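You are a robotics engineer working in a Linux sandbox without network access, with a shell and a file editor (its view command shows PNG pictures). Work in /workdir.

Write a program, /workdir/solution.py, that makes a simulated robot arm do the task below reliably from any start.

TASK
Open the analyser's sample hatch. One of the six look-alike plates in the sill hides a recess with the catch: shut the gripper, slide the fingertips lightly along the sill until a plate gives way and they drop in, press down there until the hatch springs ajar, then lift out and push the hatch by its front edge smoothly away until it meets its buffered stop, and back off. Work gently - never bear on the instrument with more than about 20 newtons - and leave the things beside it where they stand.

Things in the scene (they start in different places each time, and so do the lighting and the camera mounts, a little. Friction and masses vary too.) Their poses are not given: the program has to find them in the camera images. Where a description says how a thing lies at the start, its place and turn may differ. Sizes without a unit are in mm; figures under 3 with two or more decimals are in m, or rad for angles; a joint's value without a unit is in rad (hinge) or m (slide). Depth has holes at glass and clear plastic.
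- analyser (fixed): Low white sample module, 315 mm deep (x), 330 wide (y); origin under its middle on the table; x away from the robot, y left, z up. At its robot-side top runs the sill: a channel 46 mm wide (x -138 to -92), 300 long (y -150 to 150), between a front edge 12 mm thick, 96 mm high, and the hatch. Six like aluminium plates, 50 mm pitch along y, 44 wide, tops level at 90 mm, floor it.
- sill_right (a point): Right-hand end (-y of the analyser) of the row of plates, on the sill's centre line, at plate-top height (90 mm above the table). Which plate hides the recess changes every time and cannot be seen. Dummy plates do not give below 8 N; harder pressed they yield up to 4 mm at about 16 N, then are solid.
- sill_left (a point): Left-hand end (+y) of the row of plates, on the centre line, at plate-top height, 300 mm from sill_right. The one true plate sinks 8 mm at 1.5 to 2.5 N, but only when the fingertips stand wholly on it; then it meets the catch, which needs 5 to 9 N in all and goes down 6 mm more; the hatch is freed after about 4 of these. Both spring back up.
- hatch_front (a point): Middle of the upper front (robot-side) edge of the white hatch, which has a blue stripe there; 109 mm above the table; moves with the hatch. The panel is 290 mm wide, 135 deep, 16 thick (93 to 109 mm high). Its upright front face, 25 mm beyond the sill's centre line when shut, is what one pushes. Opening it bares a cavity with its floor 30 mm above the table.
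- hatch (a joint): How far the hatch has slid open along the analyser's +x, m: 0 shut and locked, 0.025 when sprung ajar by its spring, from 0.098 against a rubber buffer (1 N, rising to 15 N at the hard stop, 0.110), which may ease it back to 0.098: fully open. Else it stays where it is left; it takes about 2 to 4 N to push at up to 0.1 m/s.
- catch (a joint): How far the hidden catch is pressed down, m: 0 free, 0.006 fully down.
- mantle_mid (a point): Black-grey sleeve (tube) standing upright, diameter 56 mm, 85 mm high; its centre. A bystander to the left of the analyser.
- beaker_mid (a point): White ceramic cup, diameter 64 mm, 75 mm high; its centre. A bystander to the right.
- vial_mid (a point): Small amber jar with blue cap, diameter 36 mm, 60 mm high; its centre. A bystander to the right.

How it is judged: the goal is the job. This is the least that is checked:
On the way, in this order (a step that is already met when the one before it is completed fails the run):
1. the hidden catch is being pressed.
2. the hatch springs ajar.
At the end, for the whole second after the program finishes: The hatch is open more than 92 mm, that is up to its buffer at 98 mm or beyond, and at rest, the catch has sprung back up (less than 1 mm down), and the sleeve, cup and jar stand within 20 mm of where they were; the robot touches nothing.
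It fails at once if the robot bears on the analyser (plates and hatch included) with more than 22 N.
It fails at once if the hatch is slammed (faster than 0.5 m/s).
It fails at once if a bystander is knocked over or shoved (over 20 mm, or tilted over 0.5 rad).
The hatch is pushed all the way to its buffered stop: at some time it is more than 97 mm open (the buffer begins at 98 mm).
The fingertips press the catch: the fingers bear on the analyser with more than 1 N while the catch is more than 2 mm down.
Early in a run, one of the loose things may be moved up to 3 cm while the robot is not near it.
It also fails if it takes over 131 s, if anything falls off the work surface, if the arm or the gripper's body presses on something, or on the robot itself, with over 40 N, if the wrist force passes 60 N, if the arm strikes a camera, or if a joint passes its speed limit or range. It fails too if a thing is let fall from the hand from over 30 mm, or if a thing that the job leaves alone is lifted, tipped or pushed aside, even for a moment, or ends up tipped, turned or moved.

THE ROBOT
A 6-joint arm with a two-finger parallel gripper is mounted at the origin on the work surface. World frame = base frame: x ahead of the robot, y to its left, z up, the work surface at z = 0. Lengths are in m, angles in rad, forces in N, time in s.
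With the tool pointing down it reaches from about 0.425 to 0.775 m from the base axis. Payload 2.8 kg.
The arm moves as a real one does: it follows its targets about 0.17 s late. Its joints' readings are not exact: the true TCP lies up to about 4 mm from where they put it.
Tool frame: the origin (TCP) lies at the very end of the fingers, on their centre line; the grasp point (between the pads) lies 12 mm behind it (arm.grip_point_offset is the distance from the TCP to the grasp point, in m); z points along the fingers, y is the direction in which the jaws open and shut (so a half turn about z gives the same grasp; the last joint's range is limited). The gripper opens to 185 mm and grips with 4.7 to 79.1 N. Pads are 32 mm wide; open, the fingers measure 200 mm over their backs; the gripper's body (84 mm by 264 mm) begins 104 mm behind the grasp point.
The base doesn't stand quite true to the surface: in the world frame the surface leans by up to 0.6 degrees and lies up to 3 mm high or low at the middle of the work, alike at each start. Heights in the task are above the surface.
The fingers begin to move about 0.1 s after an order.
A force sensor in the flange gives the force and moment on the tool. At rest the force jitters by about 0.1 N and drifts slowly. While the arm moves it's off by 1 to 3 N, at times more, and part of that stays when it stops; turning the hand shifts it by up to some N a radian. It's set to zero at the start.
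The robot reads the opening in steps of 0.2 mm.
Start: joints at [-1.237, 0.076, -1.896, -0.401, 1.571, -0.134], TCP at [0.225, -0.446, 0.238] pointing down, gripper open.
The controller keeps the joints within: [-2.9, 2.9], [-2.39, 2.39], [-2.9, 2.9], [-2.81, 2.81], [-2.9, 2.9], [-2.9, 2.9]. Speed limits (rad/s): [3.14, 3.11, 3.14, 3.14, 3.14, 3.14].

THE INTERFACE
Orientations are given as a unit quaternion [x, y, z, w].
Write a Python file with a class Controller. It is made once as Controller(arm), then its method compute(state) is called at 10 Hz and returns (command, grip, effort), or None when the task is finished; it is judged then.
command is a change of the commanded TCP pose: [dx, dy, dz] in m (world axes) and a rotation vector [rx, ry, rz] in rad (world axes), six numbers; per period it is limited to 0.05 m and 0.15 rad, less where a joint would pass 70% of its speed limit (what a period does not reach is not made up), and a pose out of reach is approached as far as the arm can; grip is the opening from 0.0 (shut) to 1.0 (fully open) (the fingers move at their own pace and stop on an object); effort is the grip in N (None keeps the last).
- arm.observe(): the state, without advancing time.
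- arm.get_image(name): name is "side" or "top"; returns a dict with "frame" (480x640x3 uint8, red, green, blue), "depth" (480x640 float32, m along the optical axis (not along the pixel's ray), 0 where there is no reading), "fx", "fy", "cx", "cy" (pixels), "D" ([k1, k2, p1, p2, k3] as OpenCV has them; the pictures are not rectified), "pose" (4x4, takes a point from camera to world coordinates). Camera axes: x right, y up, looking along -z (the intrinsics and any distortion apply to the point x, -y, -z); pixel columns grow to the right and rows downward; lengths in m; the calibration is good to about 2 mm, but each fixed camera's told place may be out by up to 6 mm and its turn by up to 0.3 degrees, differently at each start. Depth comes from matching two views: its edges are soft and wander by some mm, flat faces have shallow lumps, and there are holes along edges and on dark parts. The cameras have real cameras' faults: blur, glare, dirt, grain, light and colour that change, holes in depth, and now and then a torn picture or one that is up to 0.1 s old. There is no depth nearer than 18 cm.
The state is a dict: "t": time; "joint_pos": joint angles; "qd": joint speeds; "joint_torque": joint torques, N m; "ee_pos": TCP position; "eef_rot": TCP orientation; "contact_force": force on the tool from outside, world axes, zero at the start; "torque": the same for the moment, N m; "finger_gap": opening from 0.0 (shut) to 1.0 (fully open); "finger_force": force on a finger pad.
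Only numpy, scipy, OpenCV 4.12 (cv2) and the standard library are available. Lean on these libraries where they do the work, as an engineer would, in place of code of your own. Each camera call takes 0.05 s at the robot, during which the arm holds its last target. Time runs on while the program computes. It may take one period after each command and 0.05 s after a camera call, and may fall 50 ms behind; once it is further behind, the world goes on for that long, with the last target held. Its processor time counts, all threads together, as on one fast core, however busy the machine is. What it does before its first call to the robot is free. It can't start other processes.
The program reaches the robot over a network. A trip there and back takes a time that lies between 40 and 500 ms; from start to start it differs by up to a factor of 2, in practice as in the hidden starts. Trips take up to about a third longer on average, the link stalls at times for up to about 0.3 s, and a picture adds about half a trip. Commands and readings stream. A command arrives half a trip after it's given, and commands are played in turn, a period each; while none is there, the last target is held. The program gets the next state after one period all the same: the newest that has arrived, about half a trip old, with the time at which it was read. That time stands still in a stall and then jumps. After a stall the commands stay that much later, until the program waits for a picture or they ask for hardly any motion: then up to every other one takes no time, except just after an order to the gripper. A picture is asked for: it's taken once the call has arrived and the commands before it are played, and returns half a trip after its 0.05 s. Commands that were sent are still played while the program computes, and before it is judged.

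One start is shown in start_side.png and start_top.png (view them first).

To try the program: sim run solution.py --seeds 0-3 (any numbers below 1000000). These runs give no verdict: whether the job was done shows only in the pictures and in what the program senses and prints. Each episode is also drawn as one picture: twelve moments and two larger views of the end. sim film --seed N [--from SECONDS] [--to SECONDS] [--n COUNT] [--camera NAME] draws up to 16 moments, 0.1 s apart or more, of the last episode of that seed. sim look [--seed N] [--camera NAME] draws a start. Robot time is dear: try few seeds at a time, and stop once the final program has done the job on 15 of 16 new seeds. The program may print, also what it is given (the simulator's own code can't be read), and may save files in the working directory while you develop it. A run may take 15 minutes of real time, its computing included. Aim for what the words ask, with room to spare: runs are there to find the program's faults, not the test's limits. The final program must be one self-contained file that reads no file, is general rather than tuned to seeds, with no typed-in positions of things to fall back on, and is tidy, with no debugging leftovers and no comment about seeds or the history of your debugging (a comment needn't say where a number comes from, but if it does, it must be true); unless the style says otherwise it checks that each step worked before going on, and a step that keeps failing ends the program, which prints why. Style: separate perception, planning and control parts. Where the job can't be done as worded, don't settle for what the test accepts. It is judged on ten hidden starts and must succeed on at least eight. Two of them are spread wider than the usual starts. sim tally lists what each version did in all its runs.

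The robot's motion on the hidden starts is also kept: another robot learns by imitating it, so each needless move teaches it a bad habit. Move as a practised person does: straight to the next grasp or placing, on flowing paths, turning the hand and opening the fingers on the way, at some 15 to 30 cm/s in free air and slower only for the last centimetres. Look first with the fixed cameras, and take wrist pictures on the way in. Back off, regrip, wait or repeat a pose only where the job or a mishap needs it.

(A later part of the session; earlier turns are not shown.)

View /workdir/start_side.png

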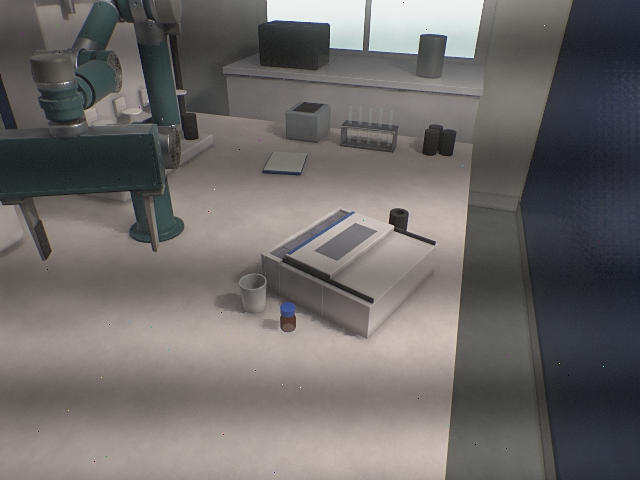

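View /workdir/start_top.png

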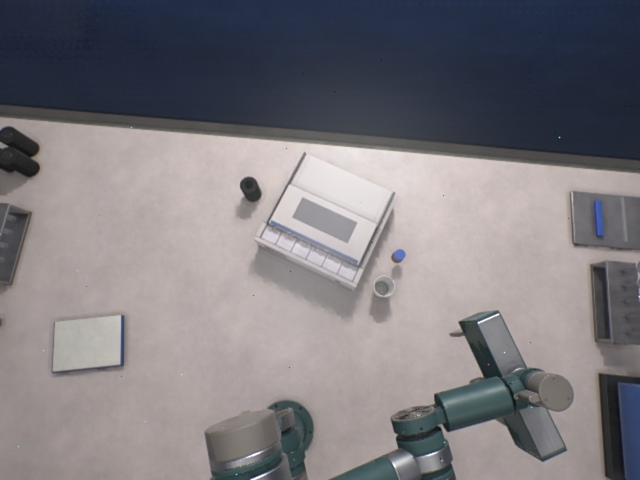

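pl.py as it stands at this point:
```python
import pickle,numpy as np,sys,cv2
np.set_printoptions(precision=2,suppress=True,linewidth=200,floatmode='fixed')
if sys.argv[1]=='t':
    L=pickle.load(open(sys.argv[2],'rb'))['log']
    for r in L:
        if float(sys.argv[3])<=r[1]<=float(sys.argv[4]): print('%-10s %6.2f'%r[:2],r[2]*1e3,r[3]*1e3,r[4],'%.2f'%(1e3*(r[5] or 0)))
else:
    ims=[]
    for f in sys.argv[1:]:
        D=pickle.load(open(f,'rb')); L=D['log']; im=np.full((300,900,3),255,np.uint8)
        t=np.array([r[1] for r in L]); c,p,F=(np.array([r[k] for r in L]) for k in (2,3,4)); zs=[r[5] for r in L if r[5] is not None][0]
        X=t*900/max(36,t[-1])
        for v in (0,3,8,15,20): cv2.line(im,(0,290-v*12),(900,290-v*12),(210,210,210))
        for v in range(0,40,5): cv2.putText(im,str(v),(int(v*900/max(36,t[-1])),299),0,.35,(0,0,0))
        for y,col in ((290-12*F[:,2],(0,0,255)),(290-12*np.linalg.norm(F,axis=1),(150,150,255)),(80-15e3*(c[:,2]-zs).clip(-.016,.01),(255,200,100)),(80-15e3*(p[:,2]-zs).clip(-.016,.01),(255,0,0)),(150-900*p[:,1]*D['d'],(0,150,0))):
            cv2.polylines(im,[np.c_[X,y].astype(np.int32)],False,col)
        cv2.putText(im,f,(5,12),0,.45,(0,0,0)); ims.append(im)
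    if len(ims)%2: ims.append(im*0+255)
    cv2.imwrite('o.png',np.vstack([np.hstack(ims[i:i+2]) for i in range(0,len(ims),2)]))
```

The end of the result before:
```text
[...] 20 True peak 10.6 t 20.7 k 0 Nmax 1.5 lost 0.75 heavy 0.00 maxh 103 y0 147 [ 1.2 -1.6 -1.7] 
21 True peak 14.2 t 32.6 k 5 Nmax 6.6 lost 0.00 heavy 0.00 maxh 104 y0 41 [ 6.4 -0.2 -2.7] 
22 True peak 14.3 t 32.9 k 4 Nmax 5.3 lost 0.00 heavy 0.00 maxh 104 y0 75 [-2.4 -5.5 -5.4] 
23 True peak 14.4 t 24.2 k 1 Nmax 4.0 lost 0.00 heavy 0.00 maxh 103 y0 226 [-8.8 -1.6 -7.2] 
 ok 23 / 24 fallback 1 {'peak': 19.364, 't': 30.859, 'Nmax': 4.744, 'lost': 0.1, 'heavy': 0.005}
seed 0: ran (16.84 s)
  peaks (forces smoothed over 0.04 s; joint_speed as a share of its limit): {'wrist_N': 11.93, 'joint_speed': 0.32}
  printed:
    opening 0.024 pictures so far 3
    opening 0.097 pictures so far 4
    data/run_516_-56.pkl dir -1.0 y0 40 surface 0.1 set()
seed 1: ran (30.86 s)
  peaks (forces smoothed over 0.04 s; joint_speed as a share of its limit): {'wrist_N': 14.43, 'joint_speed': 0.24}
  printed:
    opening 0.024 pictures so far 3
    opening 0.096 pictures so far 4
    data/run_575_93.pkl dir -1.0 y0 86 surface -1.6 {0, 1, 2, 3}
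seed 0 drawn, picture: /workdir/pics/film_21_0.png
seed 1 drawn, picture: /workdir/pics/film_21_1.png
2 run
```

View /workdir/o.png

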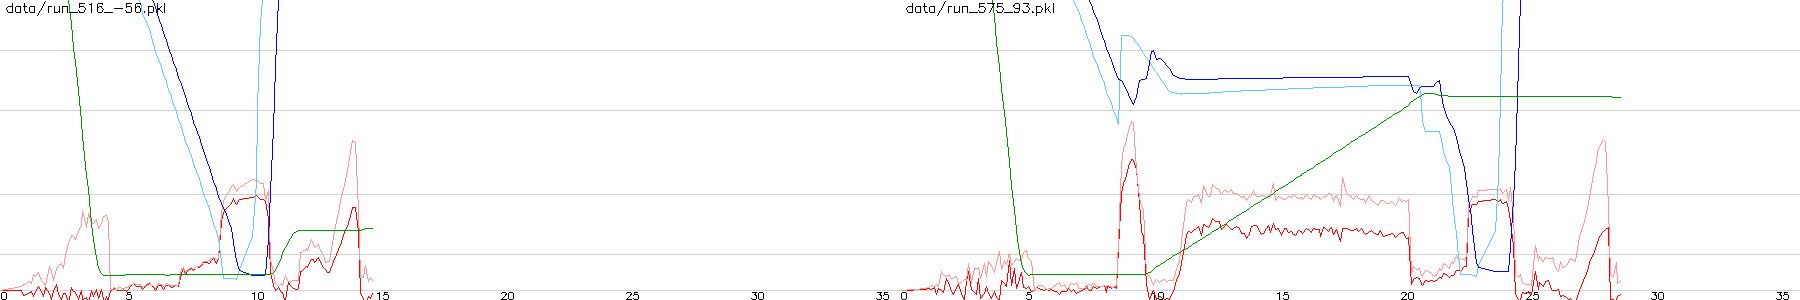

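```bash
cd /workdir; python3 pl.py t data/run_516_-56.pkl 3.3 20; echo; python3 pl.py t data/run_575_93.pkl 8 12;  python3 pl.py t data/run_575_93.pkl 19.5 30
```

View /workdir/pics/film_21_1.png

```text
approach     3.31 [  3.56 130.85  48.41] [ 15.53 -15.34 109.00] [ 6.09 -2.48 -0.84] 0.00
approach     3.47 [  2.25 137.13  33.59] [ 16.55  27.93 100.16] [ 4.92 -1.70 -0.61] 0.00
approach     3.52 [  1.97 138.76  21.98] [16.60 43.71 96.69] [ 5.97 -1.67 -1.40] 0.00
approach     3.67 [  1.98 138.98  14.76] [15.97 81.13 86.62] [ 5.28 -1.72 -0.06] 0.00
approach     3.75 [  2.00 139.00  12.00] [ 13.36 100.76  77.06] [ 5.38 -1.10 -0.58] 0.00
touch_down   3.85 [  2.00 139.00  12.00] [ 10.04 119.39  63.35] [ 5.83 -0.99  0.02] 0.00
touch_down   3.96 [  2.00 139.00  12.00] [  7.30 131.99  47.35] [ 5.00 -0.60 -0.73] 0.00
touch_down   4.07 [  2.00 139.00  12.00] [  5.61 137.67  32.73] [ 5.31 -1.54  0.03] 0.00
touch_down   4.14 [  2.00 139.00  12.00] [  5.03 139.17  24.90] [ 5.47 -2.45 -1.39] 0.00
touch_down   4.25 [  2.00 139.00  12.00] [  4.22 139.55  17.43] [ 5.81 -2.07 -0.58] 0.00
touch_down   4.36 [  2.00 139.00  11.50] [  3.33 139.35  14.11] [ 5.29 -1.83 -1.32] 0.00
touch_down   4.42 [  2.00 139.00  11.00] [  3.19 139.32  13.62] [0.00 0.00 0.00] 0.00
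touch_down   4.57 [  2.00 139.00  10.50] [  2.89 139.26  13.09] [ 0.16 -0.11  0.09] 0.00
touch_down   4.65 [  2.00 139.00  10.00] [  2.66 139.11  12.75] [0.00 0.00 0.00] 0.00
touch_down   4.77 [  2.00 139.00   9.50] [  2.45 138.98  12.37] [-0.18 -0.25 -0.01] 0.00
touch_down   4.86 [  2.00 139.00   9.00] [  2.38 138.95  12.00] [ 0.00 -0.09 -0.01] 0.00
touch_down   4.96 [  2.00 139.00   8.50] [  2.26 138.91  11.41] [-0.00  0.09  0.06] 0.00
touch_down   5.06 [  2.00 139.00   8.00] [  2.19 138.89  10.82] [ 0.08 -0.00 -0.15] 0.00
touch_down   5.13 [  2.00 139.00   7.50] [  2.17 138.88  10.41] [-0.22 -0.22  0.01] 0.00
touch_down   5.26 [  2.00 139.00   7.00] [  2.16 138.87   9.78] [ 0.07 -0.22  0.37] 0.00
touch_down   5.36 [  2.00 139.00   6.50] [  2.16 138.87   9.28] [-0.07  0.09  0.54] 0.00
touch_down   5.46 [  2.00 139.00   6.00] [  2.15 138.87   8.78] [-0.10 -0.39  0.30] 0.00
touch_down   5.57 [  2.00 139.00   5.50] [  2.15 138.87   8.23] [-0.00 -0.27  0.32] 0.00
touch_down   5.66 [  2.00 139.00   5.00] [  2.15 138.87   7.78] [0.31 0.07 0.19] 0.00
touch_down   5.72 [  2.00 139.00   4.50] [  2.15 138.87   7.48] [0.17 0.02 0.02] 0.00
touch_down   5.87 [  2.00 139.00   4.00] [  2.15 138.88   6.73] [0.17 0.05 0.40] 0.00
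touch_down   5.97 [  2.00 139.00   3.50] [  2.15 138.88   6.24] [ 0.30 -0.19  0.54] 0.00
touch_down   6.05 [  2.00 139.00   3.00] [  2.15 138.88   5.82] [ 0.07 -0.05  0.33] 0.00
touch_down   6.14 [  2.00 139.00   2.50] [  2.14 138.88   5.36] [0.03 0.17 0.19] 0.00
touch_down   6.22 [  2.00 139.00   2.00] [  2.15 138.88   4.94] [ 0.05 -0.11 -0.06] 0.00
touch_down   6.35 [  2.00 139.00   1.50] [  2.14 138.88   4.31] [0.17 0.27 0.41] 0.00
touch_down   6.47 [  2.00 139.00   1.00] [  2.14 138.88   3.73] [-0.07  0.09  0.41] 0.00
touch_down   6.56 [  2.00 139.00   0.50] [  2.14 138.89   3.27] [ 0.02 -0.25  0.05] 0.00
touch_down   6.66 [  2.00 139.00  -0.00] [  2.14 138.89   2.78] [0.17 0.35 0.40] 0.00
touch_down   6.76 [  2.00 139.00  -0.50] [  2.14 138.89   2.28] [-0.02  0.21  0.45] 0.00
touch_down   6.86 [  2.00 139.00  -1.00] [  2.21 138.70   1.77] [-0.24  0.13  0.23] 0.00
touch_down   6.96 [  2.00 139.00  -1.50] [  2.26 138.55   1.27] [-0.20  0.23  0.25] 0.00
touch_down   7.05 [  2.00 139.00  -2.00] [  2.27 138.51   0.82] [ 0.04 -0.04  0.38] 0.00
touch_down   7.15 [  2.00 139.00  -2.50] [  2.28 138.51   0.32] [-0.20  0.26  0.28] 0.00
touch_down   7.26 [  2.00 139.00  -3.00] [  2.32 138.52  -0.16] [-1.08 -0.01  1.40] 0.00
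touch_down   7.35 [  2.00 139.00  -3.50] [  2.32 138.52  -0.59] [-0.60  0.18  1.78] 0.00
touch_down   7.42 [  2.00 139.00  -3.97] [  2.31 138.52  -0.97] [-0.89 -0.14  1.28] 0.00
touch_down   7.56 [  2.00 139.00  -4.47] [  2.31 138.52  -1.66] [-0.37 -0.18  1.63] 0.00
touch_down   7.65 [  2.00 139.00  -4.97] [  2.31 138.52  -2.13] [-0.50 -0.32  1.75] 0.00
touch_down   7.76 [  2.00 139.00  -5.47] [  2.31 138.52  -2.68] [-0.46  0.08  1.66] 0.00
touch_down   7.86 [  2.00 139.00  -5.97] [  2.31 138.52  -3.18] [-0.39 -0.27  1.94] 0.00
touch_down   7.97 [  2.00 139.00  -6.47] [  2.31 138.52  -3.71] [-0.53 -0.36  1.85] 0.00
touch_down   8.07 [  2.00 139.00  -6.97] [  2.31 138.52  -4.20] [-0.55 -0.22  2.07] 0.00
touch_down   8.14 [  2.00 139.00  -7.47] [  2.31 138.52  -4.58] [-0.52 -0.38  2.32] 0.00
touch_down   8.26 [  2.00 139.00  -7.97] [  2.31 138.53  -5.16] [-0.12 -0.44  2.31] 0.00
touch_down   8.37 [  2.00 139.00  -8.47] [  2.31 138.52  -5.70] [-0.53 -0.86  2.20] 0.00
touch_down   8.46 [  2.00 139.00  -8.97] [  2.31 138.53  -6.15] [-0.55 -0.52  2.48] 0.00
touch_down   8.56 [  2.00 139.00  -9.47] [  2.31 138.52  -6.66] [-0.39 -0.55  2.60] 0.00
touch_down   8.65 [  2.00 139.00  -9.97] [  2.30 138.52  -7.12] [-0.40 -1.11  2.22] 0.00
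touch_down   8.76 [  2.00 139.00 -10.47] [  2.30 138.53  -7.66] [-0.30 -0.51  2.55] 0.00
press        8.86 [  2.00 139.00 -11.97] [  2.37 138.52  -8.08] [-2.91 -0.88  5.71] 0.13
press        8.94 [  2.00 139.00 -13.07] [  2.38 138.52  -8.36] [-3.44 -1.18  6.41] 0.13
press        9.00 [  2.00 139.00 -13.07] [  2.38 138.52  -8.61] [-3.71 -1.29  6.69] 0.13
press        9.17 [  2.00 139.00 -13.07] [  2.39 138.52  -9.42] [-3.94 -1.42  7.01] 0.13
press        9.24 [  2.00 139.00 -13.07] [  2.40 138.52  -9.79] [-4.42 -1.54  7.23] 0.13
press        9.35 [  2.00 139.00 -13.13] [  2.40 138.52 -10.72] [-4.16 -1.66  7.59] 0.13
press        9.45 [  2.00 139.00 -13.19] [  2.39 138.52 -11.88] [-3.75 -1.50  7.15] 0.13
open_hatch   9.57 [  2.00 139.00 -12.47] [  2.40 138.52 -12.60] [-3.76 -1.73  7.51] 0.13
open_hatch  10.11 [  2.00 139.00 -10.32] [  2.41 138.52 -12.88] [-4.52 -1.95  7.75] 0.13
open_hatch  10.24 [  2.00 139.00  -6.72] [  2.40 138.52 -12.89] [-4.14 -2.08  7.87] 0.13
open_hatch  10.30 [  2.00 139.00  -1.69] [  2.40 138.52 -12.89] [-4.24 -2.13  7.80] 0.13
open_hatch  10.43 [  2.49 136.83   3.97] [  2.40 138.52 -12.89] [-4.15 -2.20  7.57] 0.13
open_hatch  10.53 [  4.08 130.75   6.60] [  2.40 138.52 -12.88] [-4.15 -1.90  7.58] 0.13
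open_hatch  10.60 [  6.07 124.32   7.83] [  2.29 138.50 -12.85] [ 0.52 -0.65  7.41] 0.13
open_hatch  10.72 [  8.41 117.90   8.45] [  1.87 138.41 -10.49] [5.62 0.97 5.97] 0.13
open_hatch  10.83 [ 11.12 111.62   8.72] [  0.84 138.14  -7.30] [1.90 0.80 1.42] 0.13
open_hatch  10.93 [ 14.30 105.55   8.76] [  0.05 136.66  -3.11] [-0.40  1.37  0.40] 0.13
open_hatch  11.01 [18.11 99.86  8.65] [  1.49 133.94   1.02] [ 0.01  0.50 -0.08] 0.13
open_hatch  11.13 [22.76 94.85  8.43] [  4.68 126.85   5.49] [-0.14 -0.16  0.23] 0.13
open_hatch  11.24 [28.53 91.20  8.22] [  7.38 119.79   7.11] [-0.22  0.48 -0.20] 0.13
open_hatch  11.31 [35.22 90.00  8.13] [  9.15 115.55   7.66] [-0.27 -0.18 -0.19] 0.13
open_hatch  11.43 [42.07 90.00  8.13] [ 12.97 108.44   9.20] [ 0.26 -0.45 -1.12] 0.13
open_hatch  11.53 [48.93 90.00  8.13] [ 17.44 102.29  10.93] [-0.29 -0.09  0.61] 0.13
open_hatch  11.62 [55.78 90.00  8.13] [20.91 97.91 10.60] [-0.60 -0.24  0.34] 0.13
open_hatch  11.73 [62.63 90.00  8.13] [26.50 92.98  9.23] [ 0.58 -0.47  0.15] 0.13
open_hatch  11.84 [69.49 90.00  8.13] [33.09 90.57  8.51] [-0.36 -0.70  0.03] 0.13
open_hatch  11.93 [76.34 90.00  8.13] [39.22 89.91  8.27] [ 0.76 -0.22  0.14] 0.13
open_hatch  12.03 [83.19 90.00  8.13] [45.26 89.84  8.10] [-2.66 -0.68  1.54] 0.13
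open_hatch  12.10 [90.05 90.00  8.13] [50.39 89.83  8.10] [-2.74 -0.22  1.63] 0.13
open_hatch  12.24 [96.86 90.00  8.13] [60.15 89.80  8.12] [-2.79  0.45  1.99] 0.13
open_hatch  12.32 [102.68  90.00   8.13] [65.31 89.78  8.12] [-2.58  0.49  1.91] 0.13
open_hatch  12.44 [107.06  90.00   8.13] [73.90 89.75  8.13] [-3.32  0.75  2.52] 0.13
open_hatch  12.54 [110.00  90.00   8.13] [80.77 89.73  8.14] [-2.71  0.72  2.53] 0.13
open_hatch  12.58 [111.50  90.00   8.13] [83.63 89.73  8.14] [-2.59  0.71  2.30] 0.13
open_hatch  12.72 [112.30  90.00   8.13] [93.28 89.69  8.15] [-2.64  0.67  2.69] 0.13
open_hatch  12.82 [113.10  90.00   8.13] [99.52 89.67  8.16] [-2.18  0.68  2.41] 0.13
open_hatch  12.93 [113.90  90.00   8.13] [104.88  89.62   8.04] [-2.10  0.44  1.90] 0.13
open_hatch  13.03 [114.70  90.00   8.13] [108.19  89.59   8.00] [-1.54  0.07  1.74] 0.13
open_hatch  13.11 [115.50  90.00   8.13] [110.20  89.59   8.01] [-1.61  0.99  1.47] 0.13
open_hatch  13.19 [116.30  90.00   8.13] [111.43  89.59   8.02] [-1.63  0.85  1.45] 0.13
open_hatch  13.34 [117.10  90.00   8.13] [112.76  89.59   8.02] [-3.73  0.25  2.37] 0.13
open_hatch  13.42 [117.90  90.00   8.13] [113.33  89.59   8.01] [-4.48  0.31  2.73] 0.13
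open_hatch  13.53 [118.70  90.00   8.13] [114.13  89.59   8.01] [-5.49  0.11  3.41] 0.13
open_hatch  13.62 [119.50  90.00   8.13] [114.90  89.59   7.99] [-6.35 -0.09  3.69] 0.13
open_hatch*  13.74 [118.13  90.00   8.13] [115.75  89.58   7.98] [-7.03 -0.45  4.58] 0.13
open_hatch*  13.82 [114.03  90.00   8.26] [116.30  89.58   7.97] [-7.64 -0.53  5.01] 0.13
open_hatch*  13.89 [107.23  90.00   8.95] [116.86  89.57   7.98] [-8.43  0.56  5.27] 0.13
open_hatch*  14.04 [98.05 90.00 11.58] [117.98  89.57   7.97] [-10.04   0.49   6.45] 0.13
open_hatch*  14.11 [88.33 90.00 18.97] [118.45  89.57   7.96] [-10.38   0.25   6.90] 0.13
open_hatch*  14.23 [81.11 90.00 31.19] [118.65  89.57   7.97] [-10.20   0.04   6.89] 0.13
open_hatch*  14.33 [76.51 90.00 44.67] [117.38  89.45   7.37] [-4.41  1.45  4.75] 0.13
open_hatch*  14.42 [73.57 90.00 56.62] [113.50  88.96   6.85] [ 1.04  0.34 -0.18] 0.13
open_hatch*  14.54 [71.65 90.00 66.00] [103.34  87.80   8.72] [ 0.46 -0.25 -0.87] 0.13
open_hatch*  14.63 [70.42 90.00 72.73] [94.92 86.94 13.91] [-0.03 -0.66 -1.97] 0.13
open_hatch*  14.74 [69.73 90.00 76.74] [87.87 87.09 25.88] [-0.08 -0.36 -0.58] 0.13
open_hatch*  14.83 [69.50 90.00 78.13] [82.59 87.18 37.28] [-0.83 -0.05 -0.67] 0.13
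            14.91 [69.50 90.00 78.13] [79.11 87.19 46.45] [-0.39 -0.60 -0.29] 0.13

touch_down   8.07 [  2.00 139.00  -1.58] [  2.08 138.77   1.25] [ 0.09 -0.04  0.27] 0.00
touch_down   8.18 [  2.00 139.00  -2.08] [  2.08 138.78   0.77] [0.18 0.10 0.35] 0.00
touch_down   8.27 [  2.00 139.00  -2.58] [  2.07 138.77   0.32] [ 0.01 -0.05 -0.18] 0.00
touch_down   8.30 [  2.00 139.00  -2.84] [  2.07 138.78   0.16] [ 0.00 -0.04  0.33] 0.00
touch_down   8.46 [  2.00 139.00  -3.34] [  2.07 138.77  -0.53] [-0.07 -0.10  0.15] 0.00
touch_down   8.55 [  2.00 139.00  -3.84] [  2.08 138.78  -0.92] [0.06 0.15 0.28] 0.00
touch_down   8.67 [  2.00 139.00  -4.34] [  2.08 138.78  -1.47] [-0.29  0.14  0.11] 0.00
touch_down   8.75 [  2.00 139.00  -4.77] [  2.15 138.80  -1.77] [-1.92 -0.69  3.48] 0.00
slide        8.85 [  2.00 139.00   1.19] [  2.23 138.83  -1.86] [-6.29 -1.84  8.08] -1.81
slide        8.96 [  2.00 139.00   1.19] [  2.25 138.83  -2.03] [-7.63 -2.15  8.88] -1.81
slide        9.03 [  2.00 139.00   1.19] [  2.26 138.83  -2.29] [-7.40 -2.67  9.24] -1.81
slide        9.15 [  2.00 138.40   1.19] [  2.27 138.84  -2.79] [-7.97 -2.65 10.30] -1.81
slide        9.25 [  2.00 137.20   1.10] [  2.27 138.84  -3.23] [-8.41 -2.68 10.88] -1.81
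slide        9.36 [  2.00 135.40   0.93] [  2.26 138.83  -3.43] [-8.33 -2.71 10.79] -1.81
slide        9.47 [  2.00 133.60   0.68] [  2.09 138.79  -2.95] [-0.25  0.03 10.06] -1.81
slide        9.57 [  2.00 131.80   0.42] [  2.04 138.77  -1.83] [2.34 0.66 7.28] -1.83
slide        9.66 [  2.00 130.00   0.19] [  1.85 138.71  -1.81] [4.74 1.58 4.89] -1.81
slide        9.76 [  2.00 128.20  -0.05] [  1.67 138.65  -1.79] [4.53 1.89 4.56] -1.79
slide        9.87 [  2.00 126.40  -0.31] [  1.03 137.75  -1.69] [0.29 1.17 0.47] -1.79
slide        9.97 [  2.00 124.60  -0.56] [  1.70 135.87  -0.74] [-0.18  0.29 -1.17] -1.79
slide       10.04 [  2.00 122.80  -0.81] [  2.38 134.63   0.08] [ 0.68 -0.11 -0.39] -1.79
slide       10.15 [  2.00 121.00  -1.06] [  2.11 132.38   0.14] [ 0.36  0.16 -0.00] -1.79
slide       10.28 [  2.00 119.20  -1.31] [  1.59 129.94  -0.42] [ 0.25 -0.15 -0.80] -1.79
slide       10.37 [  2.00 117.40  -1.57] [  1.80 128.33  -0.40] [ 0.14  0.16 -0.55] -1.79
slide       10.47 [  2.00 115.60  -1.82] [  1.97 126.32  -0.48] [ 0.37  0.31 -0.61] -1.79
slide       10.57 [  2.00 113.80  -2.07] [  2.03 124.53  -0.66] [ 0.02  0.40 -0.76] -1.79
slide       10.68 [  2.00 112.00  -2.32] [  2.07 122.74  -0.88] [-0.06  0.16 -0.67] -1.79
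slide       10.77 [  2.00 110.20  -2.57] [  2.10 121.10  -1.08] [ 0.09  0.18 -0.78] -1.79
slide       10.85 [  2.00 108.40  -2.62] [  2.12 119.60  -1.28] [-0.06  0.72 -0.36] -1.79
slide       10.96 [  2.00 106.60  -2.67] [  2.13 117.66  -1.54] [ 0.28  0.77 -0.12] -1.79
slide       11.07 [  2.00 104.80  -2.71] [  2.29 115.79  -1.58] [-0.07  1.52  0.75] -1.79
slide       11.17 [  2.00 103.00  -2.74] [  2.35 114.28  -1.69] [0.24 2.06 1.35] -1.79
slide       11.27 [  2.00 101.20  -2.76] [  2.48 112.73  -1.72] [-0.11  3.27  2.23] -1.79
slide       11.30 [ 2.00 99.40 -2.72] [  2.51 112.22  -1.73] [-0.39  3.91  2.73] -1.73
slide       11.47 [ 2.00 97.60 -2.74] [  2.62 109.51  -1.77] [0.42 5.55 4.55] -1.75
slide       11.56 [ 2.00 95.80 -2.74] [  2.66 107.93  -1.77] [0.04 5.75 4.88] -1.77
slide       11.68 [ 2.00 94.00 -2.75] [  2.69 105.89  -1.77] [-0.01  5.51  4.81] -1.77
slide       11.76 [ 2.00 92.20 -2.74] [  2.71 104.43  -1.77] [0.27 6.05 4.96] -1.77
slide       11.87 [ 2.00 90.40 -2.73] [  2.72 102.52  -1.77] [-0.22  5.92  5.09] -1.77
slide       11.96 [ 2.00 88.60 -2.72] [  2.72 100.88  -1.76] [0.25 5.89 5.32] -1.76
slide       19.57 [ -0.02 -48.20  -2.18] [  1.46 -35.74  -1.60] [0.45 5.51 4.65] -1.60
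slide       19.67 [ -0.17 -50.00  -2.17] [  1.35 -37.53  -1.59] [-0.11  5.62  4.75] -1.59
slide       19.76 [ -0.33 -51.80  -2.18] [  1.24 -39.19  -1.59] [0.46 5.51 4.63] -1.59
slide       19.83 [ -0.50 -53.60  -2.17] [  1.15 -40.53  -1.59] [0.56 5.46 4.41] -1.59
slide       19.97 [ -0.67 -55.40  -2.17] [  0.97 -42.93  -1.59] [0.61 5.92 4.73] -1.59
slide       20.04 [ -0.84 -57.20  -2.17] [  0.87 -44.28  -1.59] [0.02 5.60 4.79] -1.59
slide       20.13 [ -1.03 -59.00  -2.16] [  0.74 -45.93  -1.58] [0.18 5.73 4.79] -1.58
slide       20.27 [ -1.21 -60.80  -2.16] [  0.54 -48.33  -1.58] [0.78 5.96 4.31] -1.58
slide       20.36 [ -1.41 -62.60  -2.16] [  0.41 -49.96  -1.57] [0.12 6.11 4.37] -1.57
slide*      20.47 [ -1.36 -62.15  -2.16] [ -0.36 -53.38  -2.15] [0.85 1.00 0.43] -1.57
slide*      20.52 [ -1.22 -60.80  -2.16] [ -0.82 -54.74  -2.57] [0.71 1.64 0.85] -1.57
slide*      20.68 [ -1.07 -59.45  -2.16] [ -0.99 -57.57  -2.70] [0.15 1.31 1.02] -1.57
slide*      20.77 [ -1.03 -59.00  -2.16] [ -0.99 -59.30  -2.41] [-0.05  1.55  0.94] -1.57
press       20.87 [ -1.03 -59.00  -3.36] [ -1.07 -60.87  -2.27] [0.09 1.06 0.56] -1.57
press       20.91 [ -1.03 -59.00  -4.56] [ -1.13 -61.57  -2.25] [-0.16  1.05  0.40] -1.57
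press       21.00 [ -1.03 -59.00  -5.24] [ -1.22 -62.50  -2.24] [0.22 1.43 0.79] -1.57
press       21.16 [ -1.03 -59.00  -5.24] [ -1.22 -62.57  -2.23] [0.28 1.33 0.74] -1.57
press       21.27 [ -1.03 -59.00  -5.24] [ -1.21 -62.55  -2.23] [0.22 1.17 0.75] -1.57
press       21.35 [ -1.03 -59.00  -5.24] [ -1.21 -62.45  -2.22] [-0.03 -0.86  0.70] -1.57
press       21.48 [ -1.03 -59.00  -5.24] [ -0.92 -61.66  -1.98] [-0.76 -0.50  0.77] -1.57
press       21.57 [ -1.03 -59.00  -5.24] [ -0.20 -60.98  -1.86] [-0.87 -1.16  1.07] -1.57
press       21.66 [ -1.03 -59.00  -5.86] [  0.00 -60.53  -2.86] [-0.25 -1.21  0.99] -1.57
press       21.73 [ -1.03 -59.00  -6.59] [  0.01 -60.31  -3.59] [ 0.16 -1.78  1.34] -1.57
press       21.85 [ -1.03 -59.00  -7.16] [ -0.03 -60.09  -4.16] [ 0.46 -1.47  1.28] -1.57
press       21.97 [ -1.03 -59.00  -7.58] [ -0.31 -59.87  -4.58] [ 1.27 -0.78  1.05] -1.57
press       22.07 [ -1.03 -59.00  -9.08] [ -0.51 -59.76  -4.83] [ 1.80 -0.72  1.23] -1.57
press       22.16 [ -1.03 -59.00 -10.58] [ -0.65 -59.66  -5.05] [ 1.59 -0.98  1.22] -1.57
press       22.27 [ -1.03 -59.00 -12.08] [ -0.71 -59.60  -5.64] [ 1.78 -1.59  1.65] -1.57
press       22.36 [ -1.03 -59.00 -13.58] [ -0.78 -59.52  -6.25] [ 1.41 -1.41  1.62] -1.57
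press       22.43 [ -1.03 -59.00 -14.77] [ -0.82 -59.48  -6.77] [ 1.45 -1.55  1.56] -1.57
press       22.57 [ -1.03 -59.00 -14.77] [ -0.82 -59.46  -7.65] [ 0.88 -1.08  1.99] -1.57
press       22.67 [ -1.03 -59.00 -14.77] [ -0.82 -59.45  -8.69] [ 1.03 -1.91  1.94] -1.57
press       22.75 [ -1.03 -59.00 -14.77] [ -0.71 -59.46  -9.74] [-2.21 -2.02  6.34] -1.57
press       22.84 [ -1.03 -59.00 -14.77] [ -0.72 -59.46 -10.95] [-2.28 -1.90  6.92] -1.57
press       22.91 [ -1.03 -59.00 -14.83] [ -0.72 -59.46 -11.89] [-2.42 -2.01  7.15] -1.57
press       23.07 [ -1.03 -59.00 -14.89] [ -0.73 -59.46 -13.95] [-2.28 -1.78  7.16] -1.57
open_hatch  23.15 [ -1.03 -59.00 -14.15] [ -0.72 -59.46 -14.30] [-2.89 -2.35  7.38] -1.57
open_hatch  23.81 [ -1.03 -59.00 -11.93] [ -0.71 -59.46 -14.57] [-2.77 -2.32  7.52] -1.57
open_hatch  23.93 [ -1.03 -59.00  -8.22] [ -0.71 -59.45 -14.57] [-2.94 -2.28  7.41] -1.57
open_hatch  24.01 [ -1.03 -59.00  -3.03] [ -0.71 -59.46 -14.58] [-2.94 -2.39  7.58] -1.57
open_hatch  24.12 [  0.15 -59.00   3.36] [ -0.71 -59.46 -14.58] [-2.64 -2.38  7.24] -1.57
open_hatch  24.24 [  6.05 -59.00   6.64] [ -0.71 -59.45 -14.58] [-3.01 -2.46  7.40] -1.57
open_hatch  24.33 [ 12.98 -59.00   7.06] [ -0.82 -59.45 -14.56] [ 1.40 -2.62  6.80] -1.57
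open_hatch  24.43 [ 19.94 -59.00   6.84] [ -1.46 -59.33 -12.98] [ 6.16 -1.67  5.67] -1.57
open_hatch  24.53 [ 26.89 -59.00   6.56] [ -2.13 -59.16  -9.79] [ 4.94 -0.88  3.71] -1.57
open_hatch  24.62 [ 33.85 -59.00   6.43] [ -3.33 -58.93  -7.22] [ 1.28  0.04 -0.28] -1.57
open_hatch  24.73 [ 40.81 -59.00   6.43] [ -0.17 -59.14  -0.79] [ 0.44  0.50 -0.79] -1.57
open_hatch  24.82 [ 47.77 -59.00   6.43] [  4.74 -59.25   3.77] [-0.17  0.16 -1.30] -1.57
open_hatch  24.92 [ 54.73 -59.00   6.43] [ 11.79 -59.22   8.30] [-0.36  0.42 -0.20] -1.57
open_hatch  25.02 [ 61.68 -59.00   6.43] [ 19.07 -59.19   8.46] [ 0.33 -0.12 -0.26] -1.57
open_hatch  25.14 [ 68.64 -59.00   6.43] [ 26.63 -59.19   6.97] [ 0.44  0.01 -0.11] -1.57
open_hatch  25.23 [ 75.60 -59.00   6.43] [ 32.91 -59.20   6.43] [-0.21 -0.10 -0.40] -1.57
open_hatch  25.27 [ 82.56 -59.00   6.43] [ 35.82 -59.21   6.36] [ 0.16  0.09 -0.34] -1.57
open_hatch  25.42 [ 89.52 -59.00   6.43] [ 45.57 -59.22   6.24] [-3.38  0.05  1.54] -1.57
open_hatch  25.53 [ 96.46 -59.00   6.43] [ 53.69 -59.25   6.26] [-2.41 -0.58  0.01] -1.57
open_hatch  25.57 [102.44 -59.00   6.43] [ 56.02 -59.26   6.26] [-2.67 -0.21  0.65] -1.57
open_hatch  25.73 [106.94 -59.00   6.43] [ 67.70 -59.33   6.27] [-2.29 -0.69  0.30] -1.57
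open_hatch  25.82 [109.96 -59.00   6.43] [ 74.09 -59.36   6.27] [-2.58 -0.30  0.69] -1.57
open_hatch  25.93 [111.50 -59.00   6.43] [ 81.63 -59.40   6.27] [-2.45 -0.20  0.79] -1.57
open_hatch  26.02 [112.30 -59.00   6.43] [ 88.01 -59.43   6.27] [-2.54 -0.51  0.32] -1.57
open_hatch  26.12 [113.10 -59.00   6.43] [ 94.26 -59.46   6.27] [-2.55 -0.78 -0.06] -1.57
open_hatch  26.23 [113.90 -59.00   6.43] [101.33 -59.49   6.28] [-1.63 -0.85 -0.04] -1.57
open_hatch  26.33 [114.50 -59.00   6.43] [105.98 -59.51   6.28] [-1.50 -0.49  0.04] -1.57
open_hatch  26.41 [115.30 -59.00   6.43] [108.51 -59.52   6.28] [-2.12 -1.01 -0.51] -1.57
open_hatch  26.48 [116.10 -59.00   6.43] [110.23 -59.53   6.29] [-1.67 -0.68 -0.49] -1.57
open_hatch  26.64 [116.90 -59.00   6.43] [112.15 -59.53   6.31] [-1.72 -0.93 -0.61] -1.57
open_hatch  26.73 [117.70 -59.00   6.43] [112.87 -59.54   6.31] [-1.87 -1.03 -0.90] -1.57
open_hatch  26.80 [118.50 -59.00   6.43] [113.49 -59.53   6.31] [-2.08 -1.38 -0.71] -1.57
open_hatch  26.80 [119.30 -59.00   6.43] [113.49 -59.53   6.31] [-2.08 -1.38 -0.71] -1.57
open_hatch  27.03 [120.10 -59.00   6.43] [115.14 -59.54   6.32] [-1.87 -0.86 -1.12] -1.57
open_hatch  27.14 [120.90 -59.00   6.43] [115.92 -59.55   6.29] [-3.63 -1.41 -0.27] -1.57
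open_hatch  27.18 [121.70 -59.00   6.43] [116.24 -59.55   6.29] [-4.21 -1.55 -0.03] -1.57
open_hatch  27.34 [122.50 -59.00   6.43] [117.48 -59.56   6.28] [-5.25 -1.39  0.82] -1.57
open_hatch  27.40 [123.30 -59.00   6.43] [117.93 -59.56   6.28] [-5.83 -1.26  1.09] -1.57
open_hatch  27.54 [124.10 -59.00   6.43] [118.97 -59.57   6.26] [-6.84 -1.23  1.91] -1.57
open_hatch*  27.62 [122.73 -59.00   6.43] [119.53 -59.58   6.26] [-7.73 -1.22  2.53] -1.57
open_hatch*  27.73 [118.63 -59.00   6.56] [120.39 -59.59   6.26] [-9.07 -1.31  2.93] -1.57
open_hatch*  27.84 [111.83 -59.00   7.24] [121.19 -59.59   6.24] [-9.87 -1.07  3.74] -1.57
open_hatch*  27.92 [102.65 -59.00   9.88] [121.75 -59.59   6.24] [-10.72  -1.08   3.96] -1.57
open_hatch*  27.98 [ 92.93 -59.00  17.27] [122.25 -59.60   6.24] [-11.01  -1.17   4.43] -1.57
open_hatch*  28.12 [ 85.71 -59.00  29.49] [123.11 -59.61   6.24] [-11.52  -1.22   4.87] -1.57
open_hatch*  28.21 [ 81.11 -59.00  42.96] [123.11 -59.60   6.23] [-11.25  -1.03   5.04] -1.57
open_hatch*  28.33 [ 78.17 -59.00  54.92] [120.99 -59.55   6.04] [-4.00 -2.35  5.19] -1.57
open_hatch*  28.42 [ 76.25 -59.00  64.30] [116.14 -59.25   5.86] [ 0.90 -0.23 -0.83] -1.57
open_hatch*  28.52 [ 75.02 -59.00  71.03] [106.72 -58.86   7.38] [ 0.76 -0.28 -0.83] -1.57
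open_hatch*  28.64 [ 74.33 -59.00  75.04] [ 96.43 -58.45  14.58] [-0.12 -1.30 -1.83] -1.57
open_hatch*  28.72 [ 74.10 -59.00  76.43] [ 92.14 -58.31  23.37] [-0.04 -0.06 -0.53] -1.57
            28.80 [ 74.10 -59.00  76.43] [ 87.57 -58.17  33.99] [ 0.16  0.65 -0.38] -1.57
```

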